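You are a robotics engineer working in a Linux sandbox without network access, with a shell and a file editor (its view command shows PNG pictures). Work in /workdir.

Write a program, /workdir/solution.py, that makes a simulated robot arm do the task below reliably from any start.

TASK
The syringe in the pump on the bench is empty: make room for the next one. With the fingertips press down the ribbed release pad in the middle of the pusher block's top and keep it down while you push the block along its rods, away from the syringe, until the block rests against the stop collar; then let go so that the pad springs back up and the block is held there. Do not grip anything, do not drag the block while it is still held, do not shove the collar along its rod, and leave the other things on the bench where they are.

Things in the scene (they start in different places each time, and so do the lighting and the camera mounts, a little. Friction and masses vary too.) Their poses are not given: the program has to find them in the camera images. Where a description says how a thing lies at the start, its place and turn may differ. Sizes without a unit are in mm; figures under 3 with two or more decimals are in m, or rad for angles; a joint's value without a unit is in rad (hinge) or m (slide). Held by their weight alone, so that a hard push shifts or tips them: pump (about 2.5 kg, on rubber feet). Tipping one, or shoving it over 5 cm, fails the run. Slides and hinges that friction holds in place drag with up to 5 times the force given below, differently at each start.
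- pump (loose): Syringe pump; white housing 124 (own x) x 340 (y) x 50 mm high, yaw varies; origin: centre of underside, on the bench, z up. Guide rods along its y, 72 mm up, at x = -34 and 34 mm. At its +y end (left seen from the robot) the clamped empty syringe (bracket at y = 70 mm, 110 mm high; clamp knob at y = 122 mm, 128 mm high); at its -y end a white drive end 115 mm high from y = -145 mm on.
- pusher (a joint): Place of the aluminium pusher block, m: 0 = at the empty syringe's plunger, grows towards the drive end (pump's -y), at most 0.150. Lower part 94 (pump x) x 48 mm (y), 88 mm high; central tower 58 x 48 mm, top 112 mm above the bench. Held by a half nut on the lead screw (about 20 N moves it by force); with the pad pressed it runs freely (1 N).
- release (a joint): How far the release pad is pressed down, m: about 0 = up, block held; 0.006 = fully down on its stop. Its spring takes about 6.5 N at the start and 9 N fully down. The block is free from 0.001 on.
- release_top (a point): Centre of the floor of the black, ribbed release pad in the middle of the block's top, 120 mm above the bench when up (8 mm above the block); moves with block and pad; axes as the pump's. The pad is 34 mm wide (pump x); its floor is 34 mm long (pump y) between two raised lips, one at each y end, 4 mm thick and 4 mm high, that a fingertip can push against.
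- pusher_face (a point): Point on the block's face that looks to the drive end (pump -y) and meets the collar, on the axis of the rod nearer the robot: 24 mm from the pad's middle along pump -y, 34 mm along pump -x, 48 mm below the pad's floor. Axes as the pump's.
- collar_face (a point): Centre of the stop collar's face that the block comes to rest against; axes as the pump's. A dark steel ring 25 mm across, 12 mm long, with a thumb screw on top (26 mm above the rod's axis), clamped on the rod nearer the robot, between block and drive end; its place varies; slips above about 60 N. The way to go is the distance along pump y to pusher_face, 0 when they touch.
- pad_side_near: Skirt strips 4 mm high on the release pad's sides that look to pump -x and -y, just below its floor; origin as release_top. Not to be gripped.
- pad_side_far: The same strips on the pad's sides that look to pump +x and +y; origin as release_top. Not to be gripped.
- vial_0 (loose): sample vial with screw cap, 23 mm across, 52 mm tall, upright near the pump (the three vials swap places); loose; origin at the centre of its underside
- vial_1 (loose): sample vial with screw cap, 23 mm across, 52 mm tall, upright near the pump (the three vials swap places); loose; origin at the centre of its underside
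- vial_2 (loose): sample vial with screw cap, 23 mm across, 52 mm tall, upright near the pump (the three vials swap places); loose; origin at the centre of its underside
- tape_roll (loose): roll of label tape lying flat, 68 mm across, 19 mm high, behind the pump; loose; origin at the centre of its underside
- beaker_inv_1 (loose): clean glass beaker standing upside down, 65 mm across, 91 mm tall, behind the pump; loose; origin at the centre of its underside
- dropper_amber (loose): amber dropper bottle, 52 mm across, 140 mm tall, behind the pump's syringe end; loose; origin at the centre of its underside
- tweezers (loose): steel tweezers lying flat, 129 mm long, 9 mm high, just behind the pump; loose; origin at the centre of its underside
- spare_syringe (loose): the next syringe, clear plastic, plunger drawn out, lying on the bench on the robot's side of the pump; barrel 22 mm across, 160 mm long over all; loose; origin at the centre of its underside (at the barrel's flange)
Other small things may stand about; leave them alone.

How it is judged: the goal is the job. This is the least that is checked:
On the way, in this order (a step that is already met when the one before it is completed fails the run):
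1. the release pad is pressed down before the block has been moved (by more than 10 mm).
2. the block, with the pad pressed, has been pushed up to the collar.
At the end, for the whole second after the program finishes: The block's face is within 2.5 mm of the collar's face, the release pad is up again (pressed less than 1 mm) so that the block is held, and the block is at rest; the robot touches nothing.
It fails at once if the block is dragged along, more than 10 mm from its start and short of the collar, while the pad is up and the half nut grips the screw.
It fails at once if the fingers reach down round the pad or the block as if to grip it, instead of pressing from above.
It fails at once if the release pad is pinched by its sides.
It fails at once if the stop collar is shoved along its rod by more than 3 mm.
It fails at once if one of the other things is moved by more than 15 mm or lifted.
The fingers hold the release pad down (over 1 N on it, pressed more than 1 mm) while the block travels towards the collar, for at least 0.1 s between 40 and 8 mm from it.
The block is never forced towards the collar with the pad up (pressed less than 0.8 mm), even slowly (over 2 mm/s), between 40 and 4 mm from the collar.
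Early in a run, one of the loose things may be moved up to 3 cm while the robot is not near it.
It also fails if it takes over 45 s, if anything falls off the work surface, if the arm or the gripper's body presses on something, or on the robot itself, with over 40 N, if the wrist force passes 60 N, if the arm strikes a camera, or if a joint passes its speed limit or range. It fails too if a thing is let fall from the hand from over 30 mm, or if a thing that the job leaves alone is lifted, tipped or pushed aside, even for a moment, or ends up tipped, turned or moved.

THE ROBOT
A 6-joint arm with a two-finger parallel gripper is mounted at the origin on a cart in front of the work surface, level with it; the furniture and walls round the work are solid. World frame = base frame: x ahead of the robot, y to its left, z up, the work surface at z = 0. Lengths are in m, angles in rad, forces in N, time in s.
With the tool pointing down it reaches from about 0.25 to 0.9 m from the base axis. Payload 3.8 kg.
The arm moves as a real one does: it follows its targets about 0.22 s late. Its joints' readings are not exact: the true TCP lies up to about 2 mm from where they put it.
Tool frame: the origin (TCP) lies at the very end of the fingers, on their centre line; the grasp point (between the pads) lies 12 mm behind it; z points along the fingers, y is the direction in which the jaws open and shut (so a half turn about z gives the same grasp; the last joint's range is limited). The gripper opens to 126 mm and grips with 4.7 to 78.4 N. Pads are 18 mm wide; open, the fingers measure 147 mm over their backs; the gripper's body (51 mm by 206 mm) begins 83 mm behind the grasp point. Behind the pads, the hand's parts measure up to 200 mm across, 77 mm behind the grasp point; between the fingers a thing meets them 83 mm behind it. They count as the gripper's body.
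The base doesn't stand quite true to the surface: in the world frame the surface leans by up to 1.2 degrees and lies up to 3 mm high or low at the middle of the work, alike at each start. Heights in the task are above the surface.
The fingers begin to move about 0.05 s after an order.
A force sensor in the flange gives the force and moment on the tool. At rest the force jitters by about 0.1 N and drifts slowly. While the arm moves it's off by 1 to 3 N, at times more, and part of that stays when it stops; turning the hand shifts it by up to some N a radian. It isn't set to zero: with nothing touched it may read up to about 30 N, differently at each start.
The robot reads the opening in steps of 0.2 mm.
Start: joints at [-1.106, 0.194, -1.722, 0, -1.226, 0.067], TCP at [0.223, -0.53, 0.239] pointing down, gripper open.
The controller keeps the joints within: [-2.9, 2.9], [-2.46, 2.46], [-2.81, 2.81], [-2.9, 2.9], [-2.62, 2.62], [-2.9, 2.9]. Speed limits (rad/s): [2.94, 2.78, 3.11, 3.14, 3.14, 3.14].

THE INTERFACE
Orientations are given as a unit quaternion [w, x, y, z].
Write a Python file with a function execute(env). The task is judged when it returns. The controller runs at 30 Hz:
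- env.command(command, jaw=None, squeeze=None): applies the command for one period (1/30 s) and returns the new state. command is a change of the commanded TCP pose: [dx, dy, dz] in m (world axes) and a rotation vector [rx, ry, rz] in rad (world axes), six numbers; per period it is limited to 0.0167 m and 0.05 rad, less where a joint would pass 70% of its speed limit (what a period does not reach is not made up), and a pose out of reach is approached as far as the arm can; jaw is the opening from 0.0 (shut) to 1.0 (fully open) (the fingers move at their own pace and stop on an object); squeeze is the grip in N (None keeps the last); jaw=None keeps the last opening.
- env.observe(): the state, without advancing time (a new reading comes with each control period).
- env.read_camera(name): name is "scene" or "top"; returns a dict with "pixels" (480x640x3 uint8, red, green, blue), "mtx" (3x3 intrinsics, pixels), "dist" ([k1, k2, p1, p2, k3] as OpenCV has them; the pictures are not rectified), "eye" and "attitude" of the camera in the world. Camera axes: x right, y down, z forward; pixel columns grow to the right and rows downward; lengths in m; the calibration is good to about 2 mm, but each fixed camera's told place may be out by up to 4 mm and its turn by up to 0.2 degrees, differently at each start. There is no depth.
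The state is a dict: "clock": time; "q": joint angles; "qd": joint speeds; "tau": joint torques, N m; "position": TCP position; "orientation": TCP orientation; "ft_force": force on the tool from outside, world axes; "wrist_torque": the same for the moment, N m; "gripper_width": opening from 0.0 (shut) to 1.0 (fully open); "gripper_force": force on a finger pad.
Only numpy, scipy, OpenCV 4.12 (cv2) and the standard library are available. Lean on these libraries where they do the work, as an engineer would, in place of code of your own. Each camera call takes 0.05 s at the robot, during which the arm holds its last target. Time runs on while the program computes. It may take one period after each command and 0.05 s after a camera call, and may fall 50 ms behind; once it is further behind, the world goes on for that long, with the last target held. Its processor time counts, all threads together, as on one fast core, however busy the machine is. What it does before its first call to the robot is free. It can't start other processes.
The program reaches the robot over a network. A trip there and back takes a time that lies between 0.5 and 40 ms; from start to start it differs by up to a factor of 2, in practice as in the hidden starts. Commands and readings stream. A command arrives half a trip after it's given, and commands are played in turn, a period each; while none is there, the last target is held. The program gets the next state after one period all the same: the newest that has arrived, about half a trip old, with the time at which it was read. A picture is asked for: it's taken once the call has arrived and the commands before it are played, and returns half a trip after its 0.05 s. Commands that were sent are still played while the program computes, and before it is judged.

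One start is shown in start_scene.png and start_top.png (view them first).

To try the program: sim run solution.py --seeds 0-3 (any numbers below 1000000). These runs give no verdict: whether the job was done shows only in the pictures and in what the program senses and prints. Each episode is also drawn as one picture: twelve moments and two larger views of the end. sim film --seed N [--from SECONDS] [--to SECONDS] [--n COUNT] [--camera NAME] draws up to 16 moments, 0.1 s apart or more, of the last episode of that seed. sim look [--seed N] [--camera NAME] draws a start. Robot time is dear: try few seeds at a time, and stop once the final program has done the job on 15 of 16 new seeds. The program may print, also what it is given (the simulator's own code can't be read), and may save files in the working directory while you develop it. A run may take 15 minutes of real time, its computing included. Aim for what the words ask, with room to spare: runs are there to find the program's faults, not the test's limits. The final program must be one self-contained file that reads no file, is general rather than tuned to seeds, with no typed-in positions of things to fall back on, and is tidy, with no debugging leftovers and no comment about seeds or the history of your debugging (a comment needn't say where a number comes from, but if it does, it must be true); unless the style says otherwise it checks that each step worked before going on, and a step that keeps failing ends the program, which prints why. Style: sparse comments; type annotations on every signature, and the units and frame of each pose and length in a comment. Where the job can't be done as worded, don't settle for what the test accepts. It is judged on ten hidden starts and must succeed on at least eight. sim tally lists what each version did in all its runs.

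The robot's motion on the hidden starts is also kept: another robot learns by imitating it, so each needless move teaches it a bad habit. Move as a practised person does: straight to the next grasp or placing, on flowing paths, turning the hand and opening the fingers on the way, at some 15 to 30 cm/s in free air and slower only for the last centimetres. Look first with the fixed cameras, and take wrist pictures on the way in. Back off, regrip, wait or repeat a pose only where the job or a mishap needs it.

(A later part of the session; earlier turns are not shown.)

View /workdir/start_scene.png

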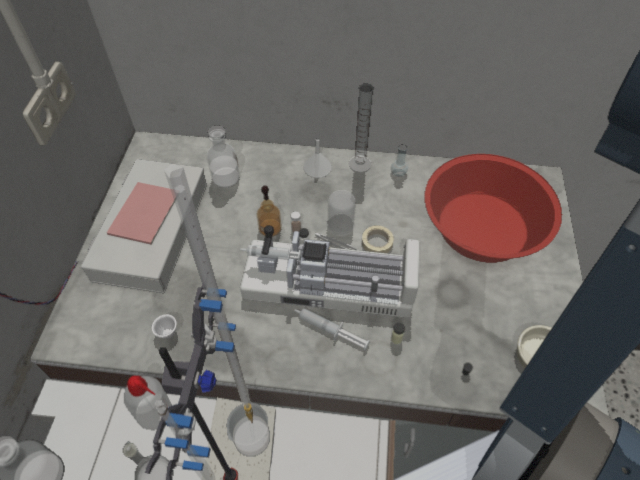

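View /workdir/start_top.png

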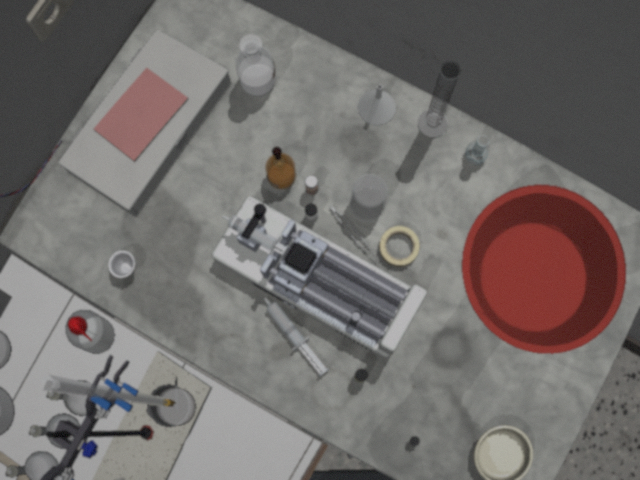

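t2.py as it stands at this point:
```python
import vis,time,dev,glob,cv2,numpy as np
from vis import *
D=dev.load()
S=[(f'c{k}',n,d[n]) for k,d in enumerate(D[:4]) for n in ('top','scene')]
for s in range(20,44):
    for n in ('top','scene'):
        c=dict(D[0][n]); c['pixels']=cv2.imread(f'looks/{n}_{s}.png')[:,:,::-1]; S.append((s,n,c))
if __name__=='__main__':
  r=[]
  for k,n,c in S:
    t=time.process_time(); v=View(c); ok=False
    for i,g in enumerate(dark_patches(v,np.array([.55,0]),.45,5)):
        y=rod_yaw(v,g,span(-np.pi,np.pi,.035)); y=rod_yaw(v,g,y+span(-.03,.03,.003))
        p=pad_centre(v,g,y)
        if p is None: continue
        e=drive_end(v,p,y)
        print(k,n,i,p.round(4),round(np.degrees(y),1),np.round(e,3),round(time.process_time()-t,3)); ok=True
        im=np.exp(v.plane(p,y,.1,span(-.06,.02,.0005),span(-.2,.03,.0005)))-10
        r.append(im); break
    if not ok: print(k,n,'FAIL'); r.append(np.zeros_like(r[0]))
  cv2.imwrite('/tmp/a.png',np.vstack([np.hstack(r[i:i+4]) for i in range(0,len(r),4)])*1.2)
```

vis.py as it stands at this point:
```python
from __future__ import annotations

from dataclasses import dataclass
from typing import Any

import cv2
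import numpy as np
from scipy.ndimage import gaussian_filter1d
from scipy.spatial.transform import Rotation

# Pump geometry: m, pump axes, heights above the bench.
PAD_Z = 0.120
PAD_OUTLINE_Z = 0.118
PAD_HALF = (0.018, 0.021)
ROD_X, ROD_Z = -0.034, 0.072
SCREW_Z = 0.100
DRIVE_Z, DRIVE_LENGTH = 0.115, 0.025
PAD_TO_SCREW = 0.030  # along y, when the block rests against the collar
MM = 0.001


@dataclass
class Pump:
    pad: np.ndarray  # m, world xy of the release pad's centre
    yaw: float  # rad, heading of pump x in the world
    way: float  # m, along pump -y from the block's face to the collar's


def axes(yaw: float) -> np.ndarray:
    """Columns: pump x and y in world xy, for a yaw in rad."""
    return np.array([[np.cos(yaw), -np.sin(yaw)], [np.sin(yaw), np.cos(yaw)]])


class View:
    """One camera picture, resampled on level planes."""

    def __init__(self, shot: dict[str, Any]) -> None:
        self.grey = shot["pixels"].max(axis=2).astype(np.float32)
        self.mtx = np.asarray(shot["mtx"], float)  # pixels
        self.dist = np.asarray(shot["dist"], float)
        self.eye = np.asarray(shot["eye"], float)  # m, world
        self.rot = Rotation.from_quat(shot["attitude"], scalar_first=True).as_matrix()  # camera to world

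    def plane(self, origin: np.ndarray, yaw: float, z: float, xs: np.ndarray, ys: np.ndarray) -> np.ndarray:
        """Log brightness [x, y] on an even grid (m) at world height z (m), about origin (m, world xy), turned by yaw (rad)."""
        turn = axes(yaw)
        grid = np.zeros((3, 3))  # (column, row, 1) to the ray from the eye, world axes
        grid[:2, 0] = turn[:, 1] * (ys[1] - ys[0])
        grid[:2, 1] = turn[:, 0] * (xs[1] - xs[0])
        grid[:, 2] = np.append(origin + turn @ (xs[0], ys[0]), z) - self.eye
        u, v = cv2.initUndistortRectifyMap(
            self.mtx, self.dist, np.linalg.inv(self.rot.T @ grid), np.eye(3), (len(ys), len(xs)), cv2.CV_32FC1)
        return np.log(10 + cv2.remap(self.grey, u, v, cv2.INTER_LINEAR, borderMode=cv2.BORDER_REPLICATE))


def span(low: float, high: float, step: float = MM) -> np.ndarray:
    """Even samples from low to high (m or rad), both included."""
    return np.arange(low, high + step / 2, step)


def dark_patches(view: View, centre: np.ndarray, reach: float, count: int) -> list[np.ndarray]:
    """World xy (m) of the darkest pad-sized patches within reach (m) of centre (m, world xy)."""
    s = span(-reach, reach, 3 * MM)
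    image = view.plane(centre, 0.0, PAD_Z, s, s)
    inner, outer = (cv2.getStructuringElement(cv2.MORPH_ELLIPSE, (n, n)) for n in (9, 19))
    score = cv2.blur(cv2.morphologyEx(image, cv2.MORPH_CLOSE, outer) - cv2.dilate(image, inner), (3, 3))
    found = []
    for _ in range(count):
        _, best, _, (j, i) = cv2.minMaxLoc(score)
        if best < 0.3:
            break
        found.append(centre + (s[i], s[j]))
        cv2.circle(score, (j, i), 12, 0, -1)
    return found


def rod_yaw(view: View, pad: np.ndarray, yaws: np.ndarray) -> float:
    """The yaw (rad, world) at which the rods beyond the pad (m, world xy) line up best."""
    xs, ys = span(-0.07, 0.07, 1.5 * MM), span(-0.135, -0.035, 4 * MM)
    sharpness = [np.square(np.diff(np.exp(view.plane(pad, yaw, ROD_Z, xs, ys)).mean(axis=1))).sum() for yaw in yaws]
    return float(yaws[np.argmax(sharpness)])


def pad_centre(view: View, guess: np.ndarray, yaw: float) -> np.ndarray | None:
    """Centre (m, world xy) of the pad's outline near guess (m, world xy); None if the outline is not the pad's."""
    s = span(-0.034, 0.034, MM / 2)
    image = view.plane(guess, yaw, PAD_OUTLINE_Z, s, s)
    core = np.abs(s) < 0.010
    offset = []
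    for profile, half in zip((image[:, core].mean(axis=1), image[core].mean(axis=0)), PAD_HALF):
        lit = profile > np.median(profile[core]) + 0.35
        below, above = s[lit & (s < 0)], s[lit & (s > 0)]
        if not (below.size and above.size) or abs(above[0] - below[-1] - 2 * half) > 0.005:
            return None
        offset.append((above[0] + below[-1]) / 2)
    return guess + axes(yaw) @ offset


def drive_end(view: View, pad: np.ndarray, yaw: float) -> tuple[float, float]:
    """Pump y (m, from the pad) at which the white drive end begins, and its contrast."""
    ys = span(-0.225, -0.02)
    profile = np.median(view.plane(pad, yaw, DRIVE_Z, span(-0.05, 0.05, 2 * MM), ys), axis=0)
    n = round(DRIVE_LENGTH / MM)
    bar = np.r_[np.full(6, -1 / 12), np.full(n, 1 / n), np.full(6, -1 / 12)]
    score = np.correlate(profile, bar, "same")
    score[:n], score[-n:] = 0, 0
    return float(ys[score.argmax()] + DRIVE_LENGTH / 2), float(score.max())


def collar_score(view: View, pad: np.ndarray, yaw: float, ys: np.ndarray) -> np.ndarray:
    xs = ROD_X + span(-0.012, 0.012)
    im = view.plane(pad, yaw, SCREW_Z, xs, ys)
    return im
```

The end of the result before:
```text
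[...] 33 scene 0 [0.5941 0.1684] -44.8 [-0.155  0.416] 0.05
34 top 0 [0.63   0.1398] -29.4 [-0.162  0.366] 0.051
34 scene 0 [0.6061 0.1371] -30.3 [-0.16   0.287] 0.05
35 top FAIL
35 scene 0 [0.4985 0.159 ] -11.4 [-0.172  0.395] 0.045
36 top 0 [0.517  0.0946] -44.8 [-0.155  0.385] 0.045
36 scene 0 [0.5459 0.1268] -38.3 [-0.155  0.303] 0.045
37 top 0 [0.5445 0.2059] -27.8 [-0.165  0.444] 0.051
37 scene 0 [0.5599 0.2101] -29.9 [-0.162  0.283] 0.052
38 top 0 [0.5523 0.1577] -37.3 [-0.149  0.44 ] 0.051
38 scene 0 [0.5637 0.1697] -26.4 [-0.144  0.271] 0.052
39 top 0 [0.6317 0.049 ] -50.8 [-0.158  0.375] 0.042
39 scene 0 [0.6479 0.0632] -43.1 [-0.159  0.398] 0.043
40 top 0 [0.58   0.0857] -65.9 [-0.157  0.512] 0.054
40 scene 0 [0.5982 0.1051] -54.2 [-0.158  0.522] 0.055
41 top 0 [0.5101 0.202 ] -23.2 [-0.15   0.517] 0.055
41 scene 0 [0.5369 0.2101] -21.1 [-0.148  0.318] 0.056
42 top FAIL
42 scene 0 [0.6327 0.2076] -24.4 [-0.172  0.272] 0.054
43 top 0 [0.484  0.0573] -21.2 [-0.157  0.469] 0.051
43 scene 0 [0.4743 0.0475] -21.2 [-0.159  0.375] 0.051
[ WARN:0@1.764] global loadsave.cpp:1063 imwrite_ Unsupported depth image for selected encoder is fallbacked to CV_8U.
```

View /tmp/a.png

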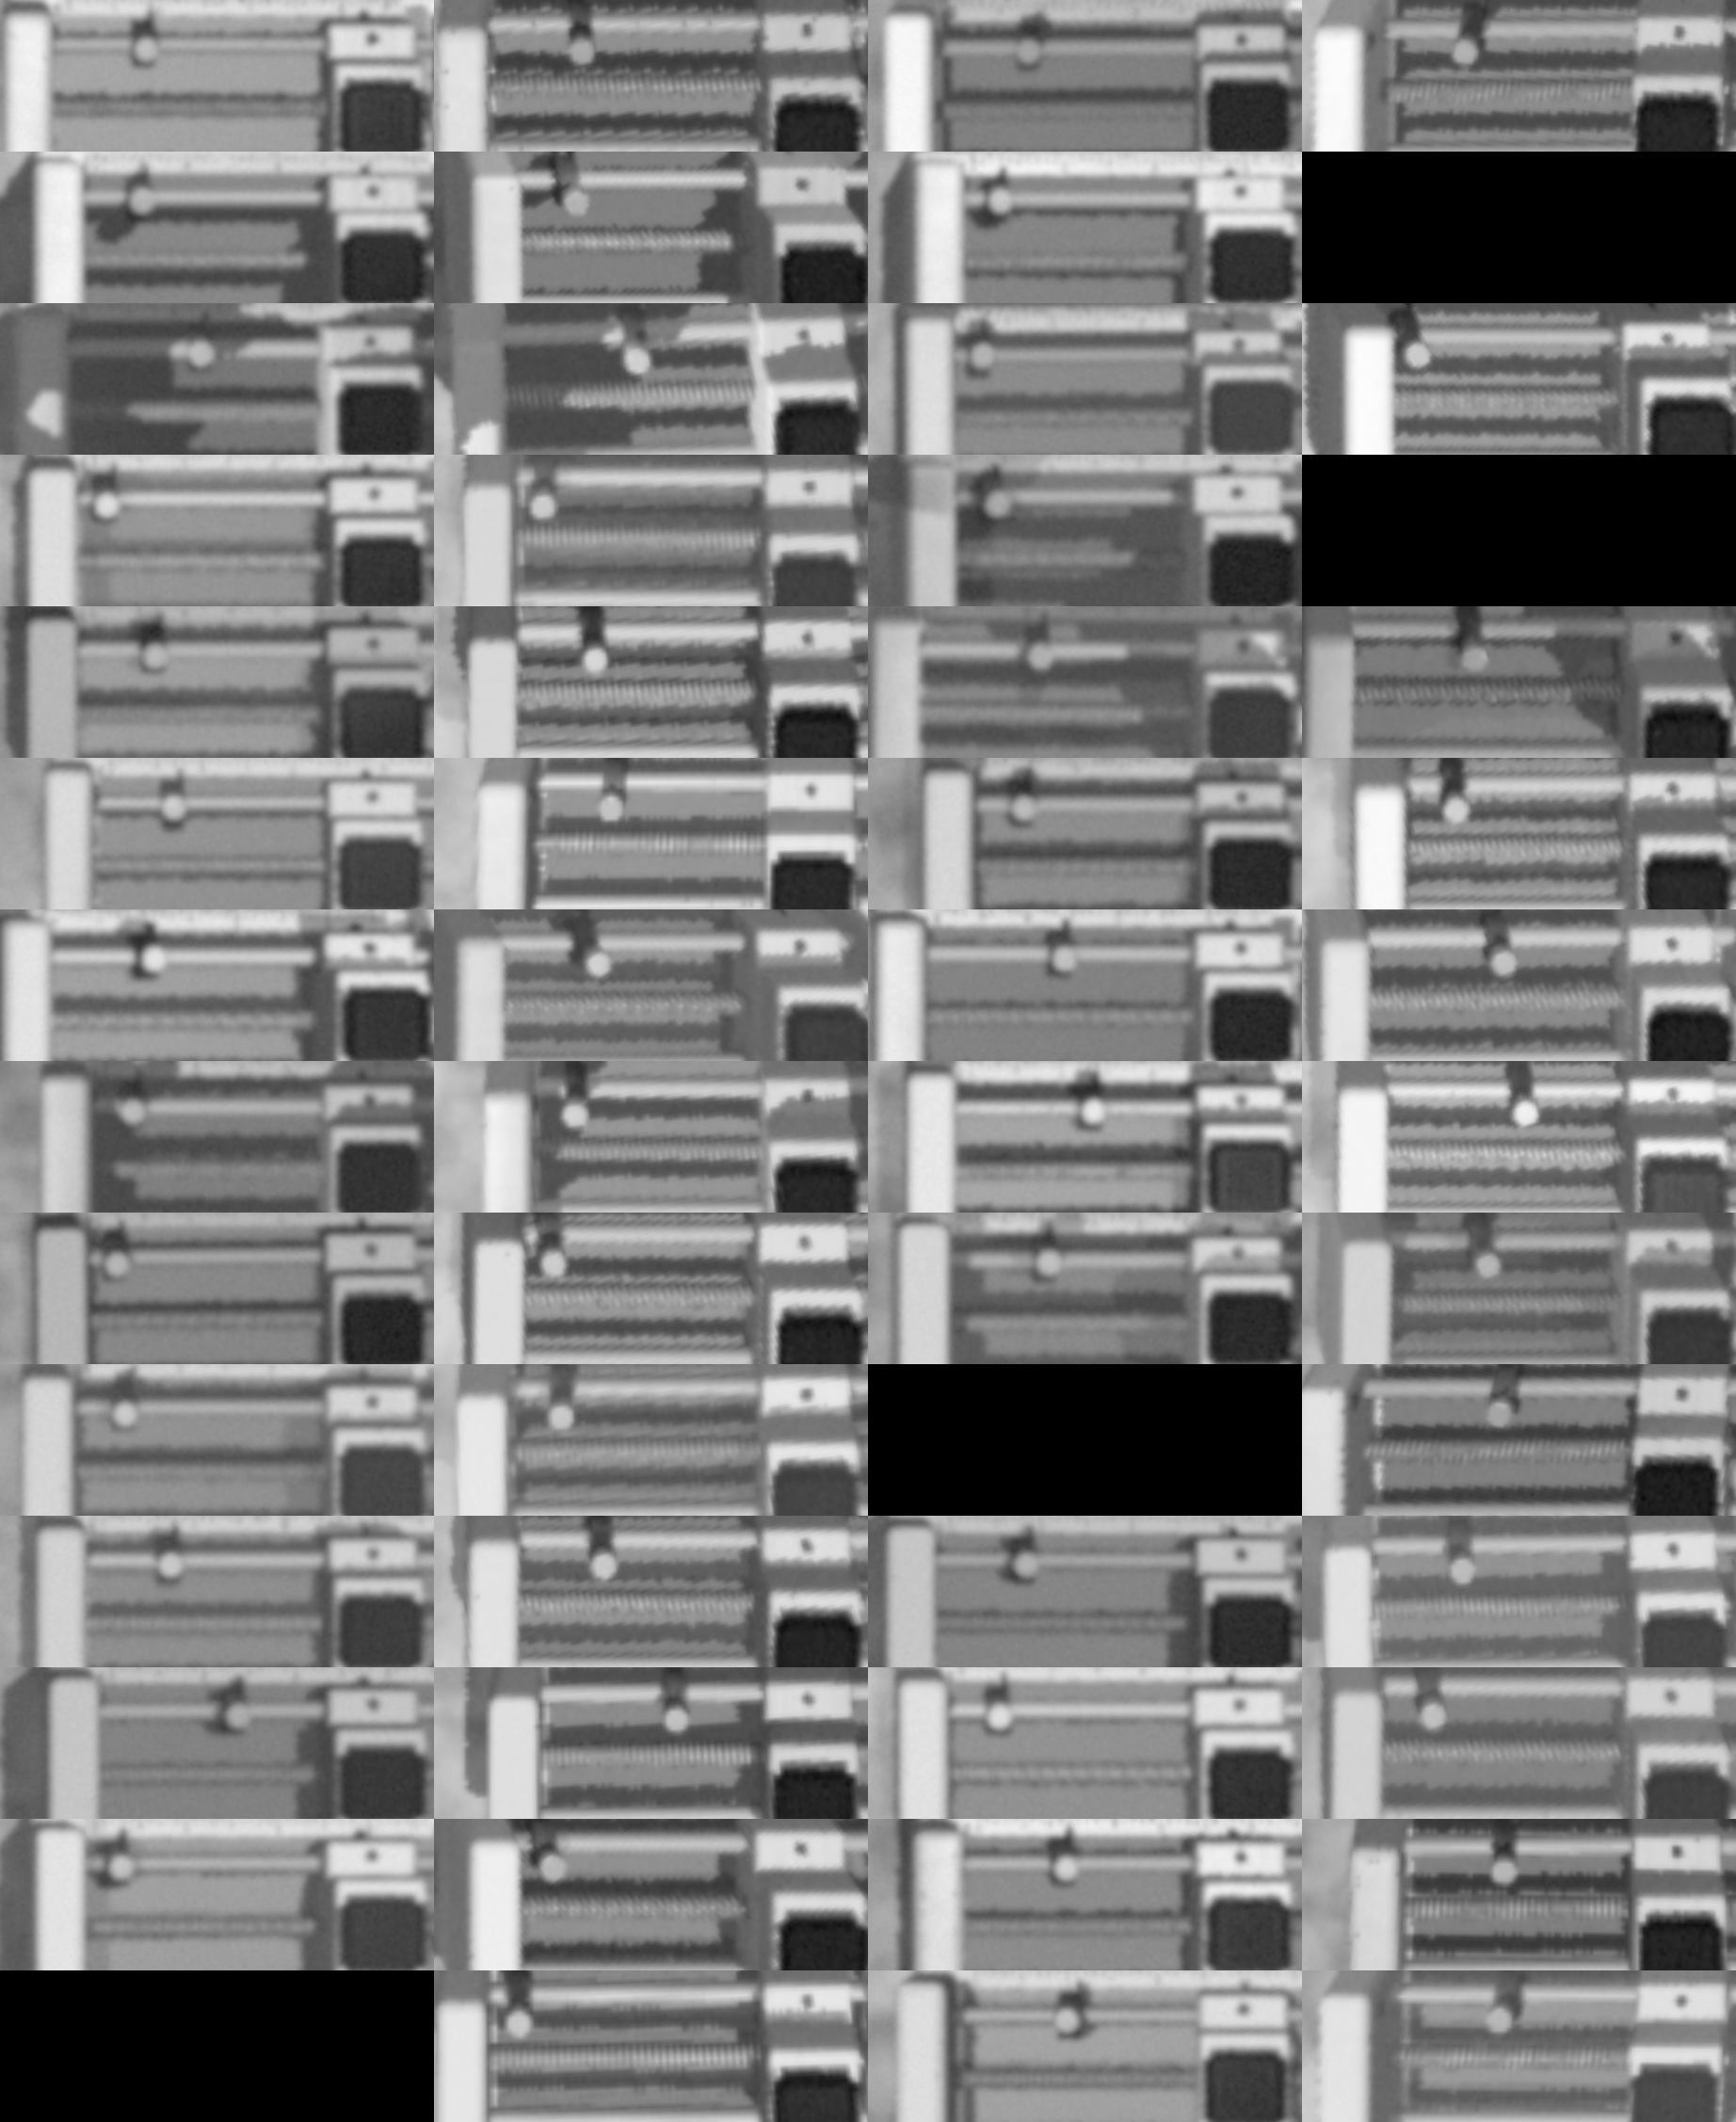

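```bash
cd /workdir; cat > t3.py <<'E'
from t2 import *
np.set_printoptions(linewidth=200,precision=2,suppress=True)
r=[]
for k,n,c in S:
    if (k,n) not in (('c3','scene'),(23,'scene'),(35,'top'),(42,'top'),(20,'scene')): continue
    v=View(c); g=dark_patches(v,np.array([.55,0]),.45,5)[0]
    y=rod_yaw(v,g,span(-np.pi,np.pi,.035)); y=rod_yaw(v,g,y+span(-.03,.03,.003))
    print(k,n,g,np.degrees(y))
    s=span(-.034,.034); im=v.plane(g,y,.118,s,s); core=abs(s)<.01
    print(im[:,core].mean(1)); print(im[core].mean(0))
    r.append(np.exp(v.plane(g,y,.118,span(-.08,.08,.0005),span(-.22,.16,.0005)))-10)
cv2.imwrite('/tmp/a.png',np.vstack(r).clip(0,255).astype(np.uint8))
E
python3 t3.py
```

View /tmp/a.png

```text
c3 scene [0.56 0.18] -60.02263769960513
[4.86 4.87 4.88 4.92 4.99 5.08 5.17 5.23 5.26 5.26 5.26 5.24 5.19 5.07 4.89 4.71 4.56 4.41 4.27 4.16 4.12 4.12 4.13 4.14 4.15 4.16 4.16 4.17 4.16 4.14 4.15 4.16 4.17 4.17 4.17 4.16 4.16 4.17 4.17
 4.16 4.15 4.16 4.17 4.17 4.17 4.16 4.16 4.16 4.15 4.16 4.17 4.18 4.21 4.31 4.51 4.75 4.97 5.13 5.21 5.23 5.22 5.19 5.18 5.18 5.2  5.17 5.1  5.   4.89]
[4.72 4.72 4.73 4.72 4.71 4.71 4.71 4.71 4.71 4.72 4.74 4.79 4.85 4.91 4.9  4.81 4.62 4.38 4.2  4.11 4.09 4.1  4.12 4.13 4.14 4.15 4.15 4.16 4.16 4.16 4.17 4.16 4.15 4.16 4.17 4.18 4.18 4.17 4.17
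 4.16 4.17 4.17 4.17 4.17 4.18 4.18 4.17 4.17 4.17 4.17 4.17 4.18 4.17 4.16 4.16 4.16 4.14 4.13 4.12 4.12 4.17 4.24 4.36 4.5  4.62 4.7  4.72 4.72 4.72]
20 scene [0.57 0.16] -35.270860949953466
[4.73 4.74 4.77 4.83 4.93 5.04 5.14 5.2  5.24 5.25 5.25 5.23 5.16 5.03 4.84 4.62 4.35 4.1  3.87 3.66 3.54 3.52 3.57 3.63 3.69 3.74 3.76 3.78 3.8  3.81 3.82 3.83 3.83 3.83 3.83 3.82 3.81 3.8  3.8
 3.8  3.81 3.81 3.8  3.79 3.81 3.84 3.84 3.82 3.81 3.79 3.79 3.82 3.9  4.06 4.31 4.6  4.86 5.06 5.17 5.21 5.18 5.09 4.95 4.8  4.7  4.64 4.62 4.62 4.62]
[5.05 5.12 5.17 5.2  5.22 5.23 5.24 5.26 5.28 5.28 5.2  4.99 4.64 4.23 3.94 3.78 3.67 3.57 3.54 3.58 3.63 3.7  3.75 3.76 3.8  3.81 3.8  3.8  3.82 3.83 3.81 3.79 3.77 3.78 3.82 3.8  3.77 3.79 3.81
 3.81 3.81 3.78 3.76 3.78 3.81 3.79 3.77 3.76 3.74 3.74 3.77 3.8  3.87 4.   4.15 4.33 4.53 4.65 4.7  4.73 4.76 4.82 4.88 4.91 4.91 4.91 4.94 5.04 5.14]
23 scene [0.69 0.13] -55.15249644099311
[5.09 5.12 5.16 5.22 5.27 5.3  5.3  5.29 5.27 5.26 5.24 5.18 5.09 4.94 4.76 4.59 4.44 4.29 4.15 4.06 4.03 4.03 4.04 4.04 4.02 4.   3.99 3.99 4.   3.99 3.99 3.99 3.98 3.98 3.98 3.99 4.   4.01 4.01
 4.   3.99 3.99 3.99 3.99 3.99 3.99 4.   4.   4.01 4.01 4.   4.   4.03 4.11 4.26 4.46 4.7  4.9  5.05 5.13 5.16 5.15 5.1  5.02 4.95 4.9  4.88 4.89 4.9 ]
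[4.8  4.84 4.88 4.87 4.78 4.6  4.34 4.07 3.91 3.86 3.88 3.89 3.91 3.94 3.96 3.96 3.97 3.98 3.99 3.99 4.   4.   4.   3.99 3.99 3.99 3.98 3.96 3.97 3.99 4.   4.   3.99 3.99 4.   4.01 4.01 4.02 4.01
 4.   4.   4.   3.99 3.99 3.98 3.96 3.94 3.92 3.92 3.94 4.01 4.13 4.27 4.44 4.57 4.65 4.69 4.72 4.73 4.74 4.74 4.75 4.74 4.74 4.74 4.74 4.75 4.78 4.83]
35 top [0.47 0.15] -15.90488747453156
[5.24 5.19 5.11 5.01 4.96 5.01 5.1  5.18 5.23 5.25 5.24 5.2  5.12 4.99 4.82 4.64 4.48 4.35 4.28 4.26 4.25 4.25 4.26 4.25 4.25 4.25 4.24 4.24 4.24 4.24 4.24 4.23 4.24 4.25 4.26 4.25 4.24 4.24 4.24
 4.23 4.22 4.22 4.22 4.2  4.2  4.22 4.22 4.21 4.21 4.22 4.25 4.32 4.47 4.66 4.86 5.03 5.14 5.2  5.22 5.2  5.15 5.09 5.07 5.1  5.15 5.2  5.21 5.2  5.17]
[4.54 4.51 4.48 4.45 4.42 4.39 4.39 4.4  4.45 4.52 4.57 4.57 4.5  4.4  4.29 4.23 4.2  4.19 4.2  4.22 4.24 4.24 4.23 4.23 4.24 4.22 4.22 4.23 4.23 4.23 4.23 4.23 4.23 4.23 4.24 4.24 4.24 4.24 4.24
 4.24 4.23 4.24 4.25 4.25 4.24 4.24 4.24 4.25 4.26 4.25 4.22 4.21 4.22 4.25 4.33 4.43 4.52 4.55 4.54 4.51 4.5  4.54 4.65 4.78 4.89 4.96 5.   5.01 5.04]
42 top [0.61 0.19] -32.74984665137784
[4.87 4.8  4.71 4.64 4.63 4.73 4.88 5.02 5.12 5.18 5.2  5.2  5.17 5.11 4.99 4.84 4.66 4.47 4.31 4.23 4.23 4.25 4.28 4.29 4.3  4.29 4.29 4.29 4.29 4.28 4.28 4.28 4.28 4.3  4.3  4.3  4.3  4.3  4.29
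 4.29 4.28 4.29 4.28 4.28 4.28 4.28 4.29 4.29 4.29 4.3  4.31 4.33 4.39 4.51 4.69 4.88 5.03 5.13 5.18 5.21 5.21 5.19 5.18 5.16 5.16 5.16 5.15 5.13 5.11]
[4.4  4.4  4.4  4.39 4.39 4.41 4.47 4.53 4.58 4.57 4.51 4.4  4.28 4.18 4.13 4.16 4.19 4.23 4.28 4.31 4.32 4.31 4.29 4.28 4.29 4.28 4.28 4.28 4.29 4.29 4.3  4.3  4.3  4.29 4.29 4.29 4.28 4.28 4.29
 4.28 4.28 4.29 4.3  4.29 4.29 4.29 4.3  4.3  4.29 4.26 4.22 4.18 4.18 4.22 4.29 4.37 4.43 4.49 4.59 4.72 4.85 4.95 5.   5.03 5.06 5.08 5.09 5.1  5.1 ]
```

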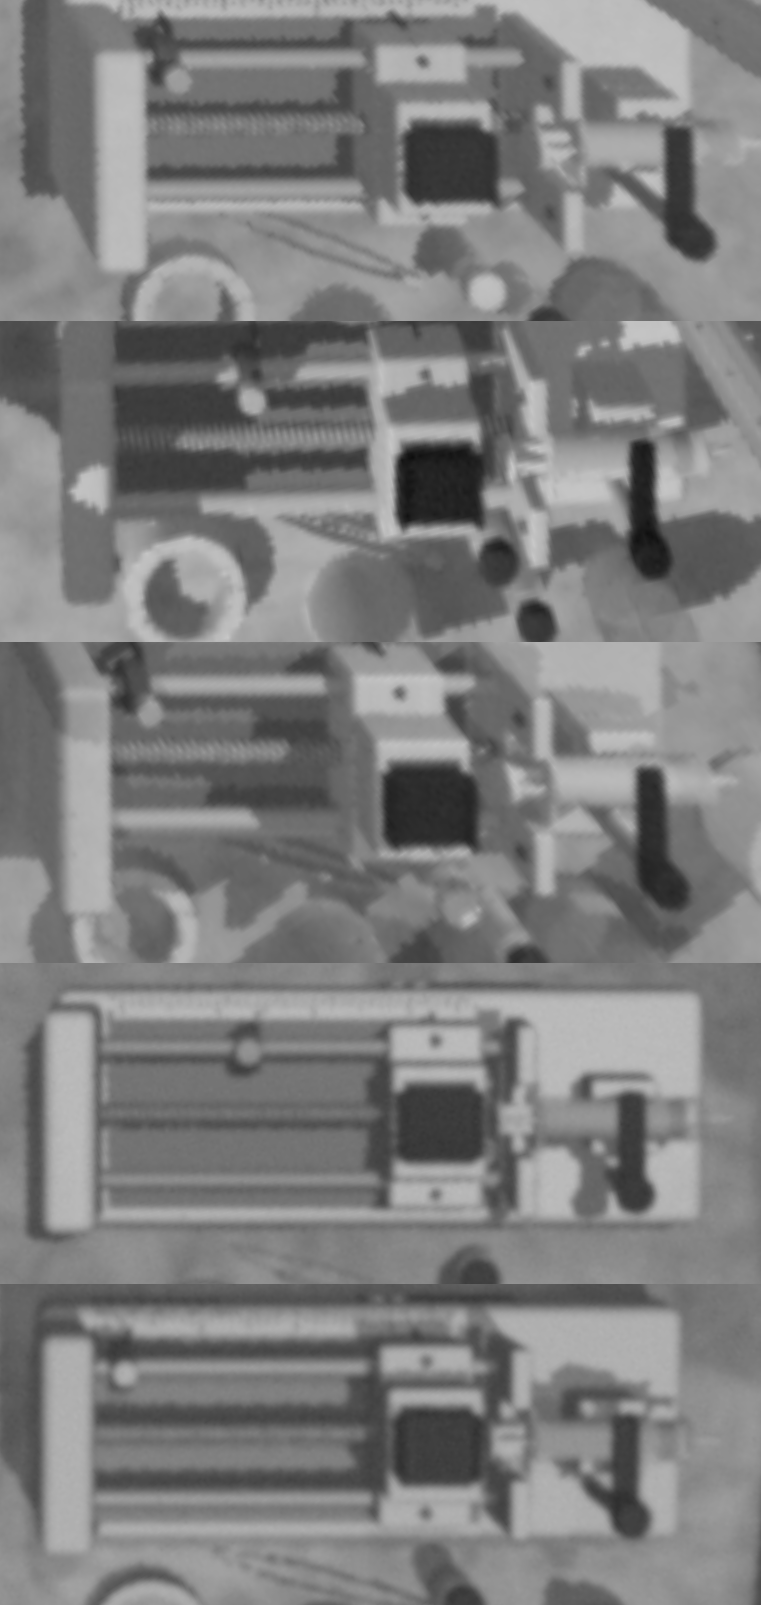

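```bash
cd /workdir; python3 - <<'E'
s=open('vis.py').read()
s=s[:s.index('def pad_centre')]
s=s.replace("from scipy.ndimage import gaussian_filter1d\n","from scipy.ndimage import gaussian_filter1d\nfrom scipy.signal import find_peaks\n")
s=s.replace("DRIVE_Z, DRIVE_LENGTH = 0.115, 0.025\n","")
s+='''def pad_centre(view: View, guess: np.ndarray, yaw: float) -> np.ndarray | None:
    """Centre (m, world xy) of the pad's outline near guess (m, world xy); None if the outline is not the pad's."""
    s = span(-0.034, 0.034, MM / 2)
    image = view.plane(guess, yaw, PAD_OUTLINE_Z, s, s)
    core = np.abs(s) < 0.010
    offset = []
    for profile, size in zip((image[:, core].mean(axis=1), image[core].mean(axis=0)), PAD_SIZE):
        rise = gaussian_filter1d(profile, 1.5, order=1) * np.sign(s)
        edges = s[find_peaks(rise, height=0.022)[0]]
        below, above = edges[edges < -0.010], edges[edges > 0.010]
        if not (below.size and above.size) or abs(above[0] - below[-1] - size) > 0.006:
            return None
        offset.append((above[0] + below[-1]) / 2)
    return guess + axes(yaw) @ offset


def thumb_screw(view: View, pad: np.ndarray, yaw: float) -> tuple[float, float]:
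    """Distance (m, along pump -y) from the pad (m, world xy) to the collar's bright round screw head, and its contrast."""
    xs, ys = ROD_X + span(-0.014, 0.014), span(-0.185, -0.040)
    image = view.plane(pad, yaw, SCREW_Z, xs, ys)

    def shifted(radius: float, angle: float) -> np.ndarray:  # mm, rad
        shift = np.array([[1, 0, radius * np.cos(angle)], [0, 1, radius * np.sin(angle)]])
        return cv2.warpAffine(image, shift, image.shape[::-1], borderMode=cv2.BORDER_REPLICATE)

    rims = [shifted(4.5, a) - shifted(9.0, a) for a in np.arange(16) * np.pi / 8]
    score = np.clip(np.minimum(rims[:8], rims[8:]), -0.3, 0.3).mean(axis=0)[10:-10, 10:-10].max(axis=0)
    return float(-ys[10 + score.argmax()]), float(score.max()), score
'''
s=s.replace("PAD_HALF = (0.018, 0.021)","PAD_SIZE = (0.037, 0.043)")
open('vis.py','w').write(s)
s=open('t2.py').read()
s=s.replace("e=drive_end(v,p,y)","*e,sc=thumb_screw(v,p,y); j=sc.argmax(); sc[max(0,j-10):j+10]=-1; e.append(sc.max()); e.append(thumb_screw(v,p,y+np.pi)[1])")
s=s.replace("r.append(im)","cv2.circle(im,(int((.2-e[0])*2000),52),18,255,1); r.append(im)")
open('t2.py','w').write(s)
E
python3 t2.py
```

View /tmp/a.png

```text
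c0 top 0 [0.5919 0.142 ] -33.3 [ 0.122  0.201 -0.007  0.08 ] 0.056
c0 scene 0 [0.5933 0.1451] -33.4 [0.122 0.261 0.007 0.077] 0.059
c1 top 0 [0.484  0.1744] -16.9 [0.115 0.223 0.129 0.041] 0.058
c1 scene 0 [0.4862 0.1714] -16.7 [0.112 0.286 0.045 0.05 ] 0.057
c2 top 0 [0.5497 0.1234] -56.0 [0.124 0.23  0.158 0.162] 0.056
c2 scene 0 [0.543  0.1289] -56.4 [0.125 0.26  0.033 0.172] 0.06
c3 top 0 [0.5718 0.1781] -59.5 [0.13  0.254 0.087 0.115] 0.054
c3 scene 0 [0.5639 0.1795] -60.0 [0.131 0.229 0.031 0.164] 0.054
20 top 0 [0.577  0.1701] -35.8 [0.091 0.258 0.208 0.126] 0.052
20 scene 0 [0.5689 0.1581] -35.3 [0.093 0.3   0.016 0.169] 0.054
21 top 0 [0.5597 0.2076] -57.5 [0.139 0.241 0.053 0.086] 0.054
21 scene 0 [0.5803 0.1838] -56.4 [0.138 0.286 0.112 0.132] 0.057
22 top 0 [0.586  0.1221] -32.6 [0.143 0.269 0.11  0.054] 0.056
22 scene 0 [0.5982 0.1278] -28.9 [0.143 0.3   0.056 0.146] 0.056
23 top 0 [0.6637 0.1474] -51.8 [0.131 0.26  0.151 0.211] 0.056
23 scene 0 [0.6845 0.1257] -55.2 [0.135 0.283 0.076 0.104] 0.057
24 top 0 [0.6128 0.0976] -37.8 [0.118 0.195 0.081 0.036] 0.057
24 scene 0 [0.5814 0.1287] -33.1 [0.115 0.3   0.066 0.08 ] 0.057
25 top 0 [0.6092 0.0908] -38.8 [0.109 0.23  0.229 0.054] 0.057
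25 scene 0 [0.5845 0.0685] -43.5 [0.109 0.266 0.125 0.026] 0.057
26 top 0 [0.5052 0.1454] -30.7 [0.107 0.228 0.041 0.069] 0.06
26 scene 0 [0.5134 0.1468] -22.7 [0.106 0.276 0.048 0.101] 0.058
27 top 0 [0.5687 0.1271] -44.3 [0.118 0.228 0.172 0.13 ] 0.057
27 scene 0 [0.5657 0.1136] -42.9 [0.119 0.287 0.056 0.091] 0.056
28 top 0 [0.6498 0.2049] -54.8 [0.12  0.259 0.162 0.092] 0.057
28 scene 0 [0.6421 0.1926] -54.4 [0.114 0.289 0.156 0.105] 0.056
29 top 0 [0.5996 0.1242] -49.7 [0.096 0.23  0.115 0.094] 0.057
29 scene 0 [0.5991 0.1527] -43.1 [0.093 0.297 0.041 0.078] 0.056
30 top 0 [0.5758 0.1317] -34.6 [0.13  0.278 0.145 0.091] 0.057
30 scene 0 [0.5694 0.1554] -31.1 [0.125 0.295 0.055 0.136] 0.055
31 top FAIL
31 scene 0 [0.5176 0.1595] -39.6 [0.082 0.3   0.035 0.136] 0.058
32 top 0 [0.6284 0.0897] -42.8 [0.138 0.242 0.048 0.049] 0.058
32 scene 0 [0.6224 0.1039] -42.3 [0.138 0.3   0.046 0.146] 0.06
33 top 0 [0.5745 0.1458] -54.5 [0.104 0.254 0.177 0.089] 0.057
33 scene 0 [0.5938 0.1684] -44.8 [0.101 0.299 0.056 0.106] 0.056
34 top 0 [0.6297 0.1397] -29.4 [0.134 0.249 0.153 0.046] 0.057
34 scene 0 [0.6057 0.137 ] -30.3 [0.132 0.299 0.07  0.175] 0.057
35 top 0 [0.4717 0.1468] -15.9 [0.096 0.224 0.048 0.028] 0.057
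35 scene 0 [0.4988 0.1592] -11.4 [0.095 0.269 0.13  0.114] 0.056
36 top 0 [0.5167 0.0949] -44.8 [0.109 0.245 0.113 0.049] 0.056
36 scene 0 [0.5465 0.1263] -38.3 [0.11  0.3   0.03  0.077] 0.057
37 top 0 [0.5445 0.2059] -27.8 [0.117 0.244 0.047 0.098] 0.058
37 scene 0 [0.5604 0.2095] -29.9 [0.115 0.269 0.033 0.174] 0.057
38 top 0 [0.5524 0.1582] -37.3 [0.075 0.213 0.088 0.156] 0.056
38 scene 0 [0.564  0.1692] -26.4 [0.072 0.292 0.064 0.198] 0.049
39 top 0 [0.6312 0.0493] -50.8 [0.13  0.242 0.134 0.09 ] 0.056
39 scene FAIL
40 top 0 [0.5797 0.0858] -65.9 [0.136 0.274 0.008 0.145] 0.057
40 scene 0 [0.5986 0.1044] -54.2 [0.137 0.266 0.07  0.104] 0.056
41 top 0 [0.5099 0.2016] -23.2 [0.095 0.264 0.08  0.114] 0.058
41 scene FAIL
42 top 0 [0.6072 0.1874] -32.7 [0.155 0.24  0.09  0.068] 0.059
42 scene 0 [0.633  0.2072] -24.4 [0.155 0.3   0.003 0.2  ] 0.058
43 top 0 [0.4839 0.0571] -21.2 [0.093 0.246 0.041 0.124] 0.058
43 scene 0 [0.4737 0.048 ] -21.2 [0.095 0.251 0.05  0.127] 0.058
[ WARN:0@2.211] global loadsave.cpp:1063 imwrite_ Unsupported depth image for selected encoder is fallbacked to CV_8U.
```

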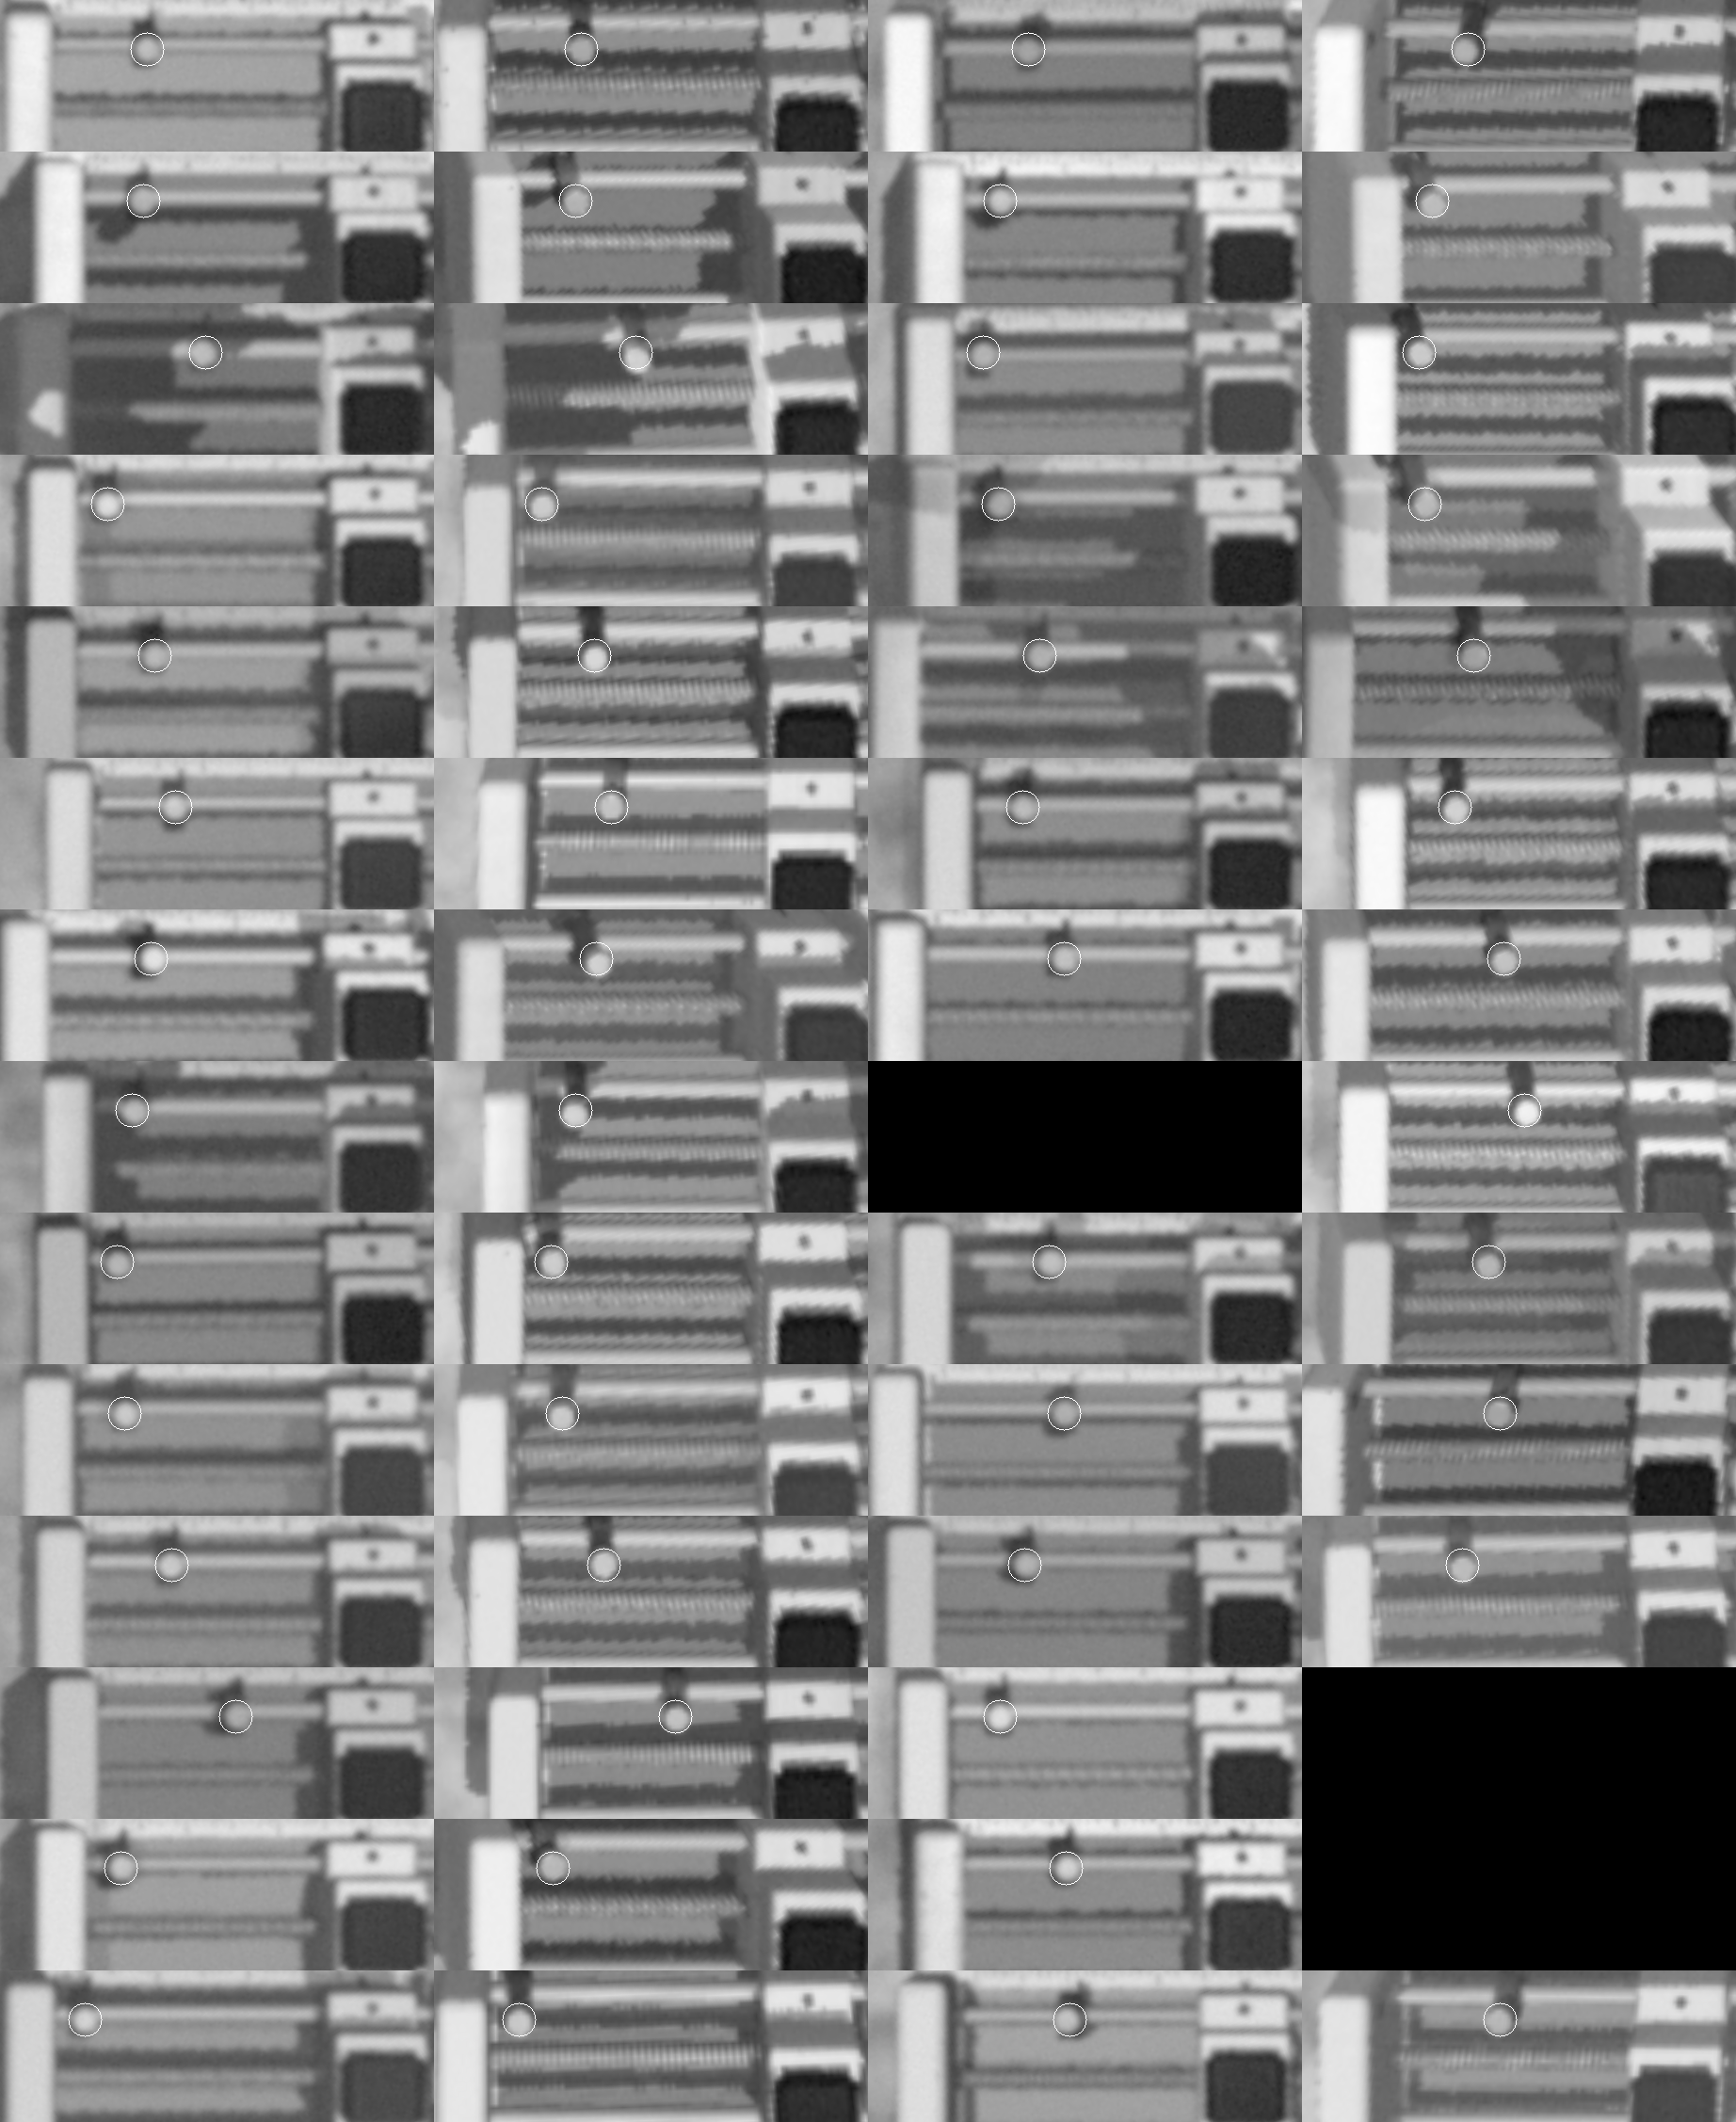

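```bash
cd /workdir; python3 - <<'E'
s=open('vis.py').read()
a=s.index("        edges = s[find_peaks"); b=s.index("    return guess + axes(yaw) @ offset")
s=s[:a]+'''        edges = find_peaks(rise, height=0.02)[0]
        pairs = [(rise[i] * rise[j], (s[i] + s[j]) / 2) for i in edges for j in edges
                 if s[i] < 0 < s[j] and abs(s[j] - s[i] - size) < 0.0055]
        if not pairs:
            return None
        offset.append(max(pairs)[1])
'''+s[b:]
s=s.replace("SCREW_Z = 0.100","SCREW_Z = 0.102")
open('vis.py','w').write(s)
E
python3 t2.py 2>&1 | grep -c FAIL;  python3 t2.py 2>&1 | awk '$3!=0'
cat vis.py > exp.py; cat >> exp.py <<'E'

import pickle
def execute(env):
    log=[]; shots=[]
    st=env.observe(); tgt=st['position'].copy(); R=Rotation.from_quat(st['orientation'],scalar_first=True)
    est=[]
    for n in ('top','scene'):
        c=env.read_camera(n); shots.append((n,0,c)); v=View(c)
        g=dark_patches(v,np.array([.55,0]),.45,1)[0]
        y=rod_yaw(v,g,span(-np.pi,np.pi,.035)); y=rod_yaw(v,g,y+span(-.03,.03,.003))
        p=pad_centre(v,g,y); est.append([*p,y,thumb_screw(v,p,y)[0]-.03])
    print(np.round(est,4)); px,py,yaw,way=np.mean(est,0)
    def go(p,rv=np.zeros(3),ph=''):
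        nonlocal tgt,st
        st=env.command(np.r_[p-tgt,rv],jaw=0.0,squeeze=30); tgt=p.copy(); log.append((ph,tgt.copy(),st)); return st
    h0=np.arctan2(*R.as_matrix()[1::-1,0]); h1=yaw+np.pi/2
    Rg=Rotation.from_euler('z',h1)*Rotation.from_euler('x',np.pi); rv=(Rg*R.inv()).as_rotvec()
    P0=tgt.copy(); P3=np.array([px,py,.14]); P2=np.array([px,py,.24]); P1=(P0+P2)/2
    N=110; s0=0
    for k in range(1,N+1):
        u=k/N; s=u*u*(3-2*u)
        go((1-s)**3*P0+3*(1-s)**2*s*P1+3*(1-s)*s*s*P2+s**3*P3,rv*(s-s0),'fly'); s0=s
        if k in (55,70,85):
            for n in ('top','scene'): shots.append((n,k,env.read_camera(n)))
    for k in range(15): go(tgt,ph='hold')
    for n in ('top','scene'): shots.append((n,200,env.read_camera(n)))
    f0=st['ft_force'].copy(); A=axes(yaw); d=np.r_[-A[:,1],0]
    for k in range(150):
        go(tgt-[0,0,.0004 if (st['ft_force']-f0)[2]<3 else .00015],ph='down')
        if (st['ft_force']-f0)[2]>13: break
    for k in range(12): go(tgt,ph='hold2')
    s=0
    while s<way+.015:
        f=st['ft_force']-f0
        v=.0015 if s<way-.012 else .0003
        if -f@d>12: break
        go(tgt+d*v+[0,0,np.clip((f[2]-14)*1e-5,-2e-4,2e-4)],ph='push'); s+=v
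    for k in range(12): go(tgt,ph='hold3')
    for k in range(15): go(tgt+[0,0,.0006],ph='up')
    for k in range(20): go(tgt+[0,0,.003],ph='up2')
    for k in range(10): go(tgt,ph='end')
    for n in ('top','scene'): shots.append((n,300,env.read_camera(n)))
    pickle.dump(dict(log=log,shots=shots,yaw=yaw,pad=(px,py),way=way,f0=f0),open('data/exp.pkl','wb'))
E
sim run exp.py --seeds 0 --film
```

```text
1
[ WARN:0@2.030] global loadsave.cpp:1063 imwrite_ Unsupported depth image for selected encoder is fallbacked to CV_8U.
39 scene FAIL
seed 0: ran (16.34 s)
  peaks (forces smoothed over 0.04 s; joint_speed as a share of its limit): {'wrist_N': 46.29, 'joint_speed': 0.32}
  printed:
    [[ 0.5718  0.1781 -1.0386  0.1   ]
     [ 0.5639  0.1795 -1.0476  0.102 ]]
seed 0 drawn, picture: /workdir/pics/film_5_0.png
1 run
```

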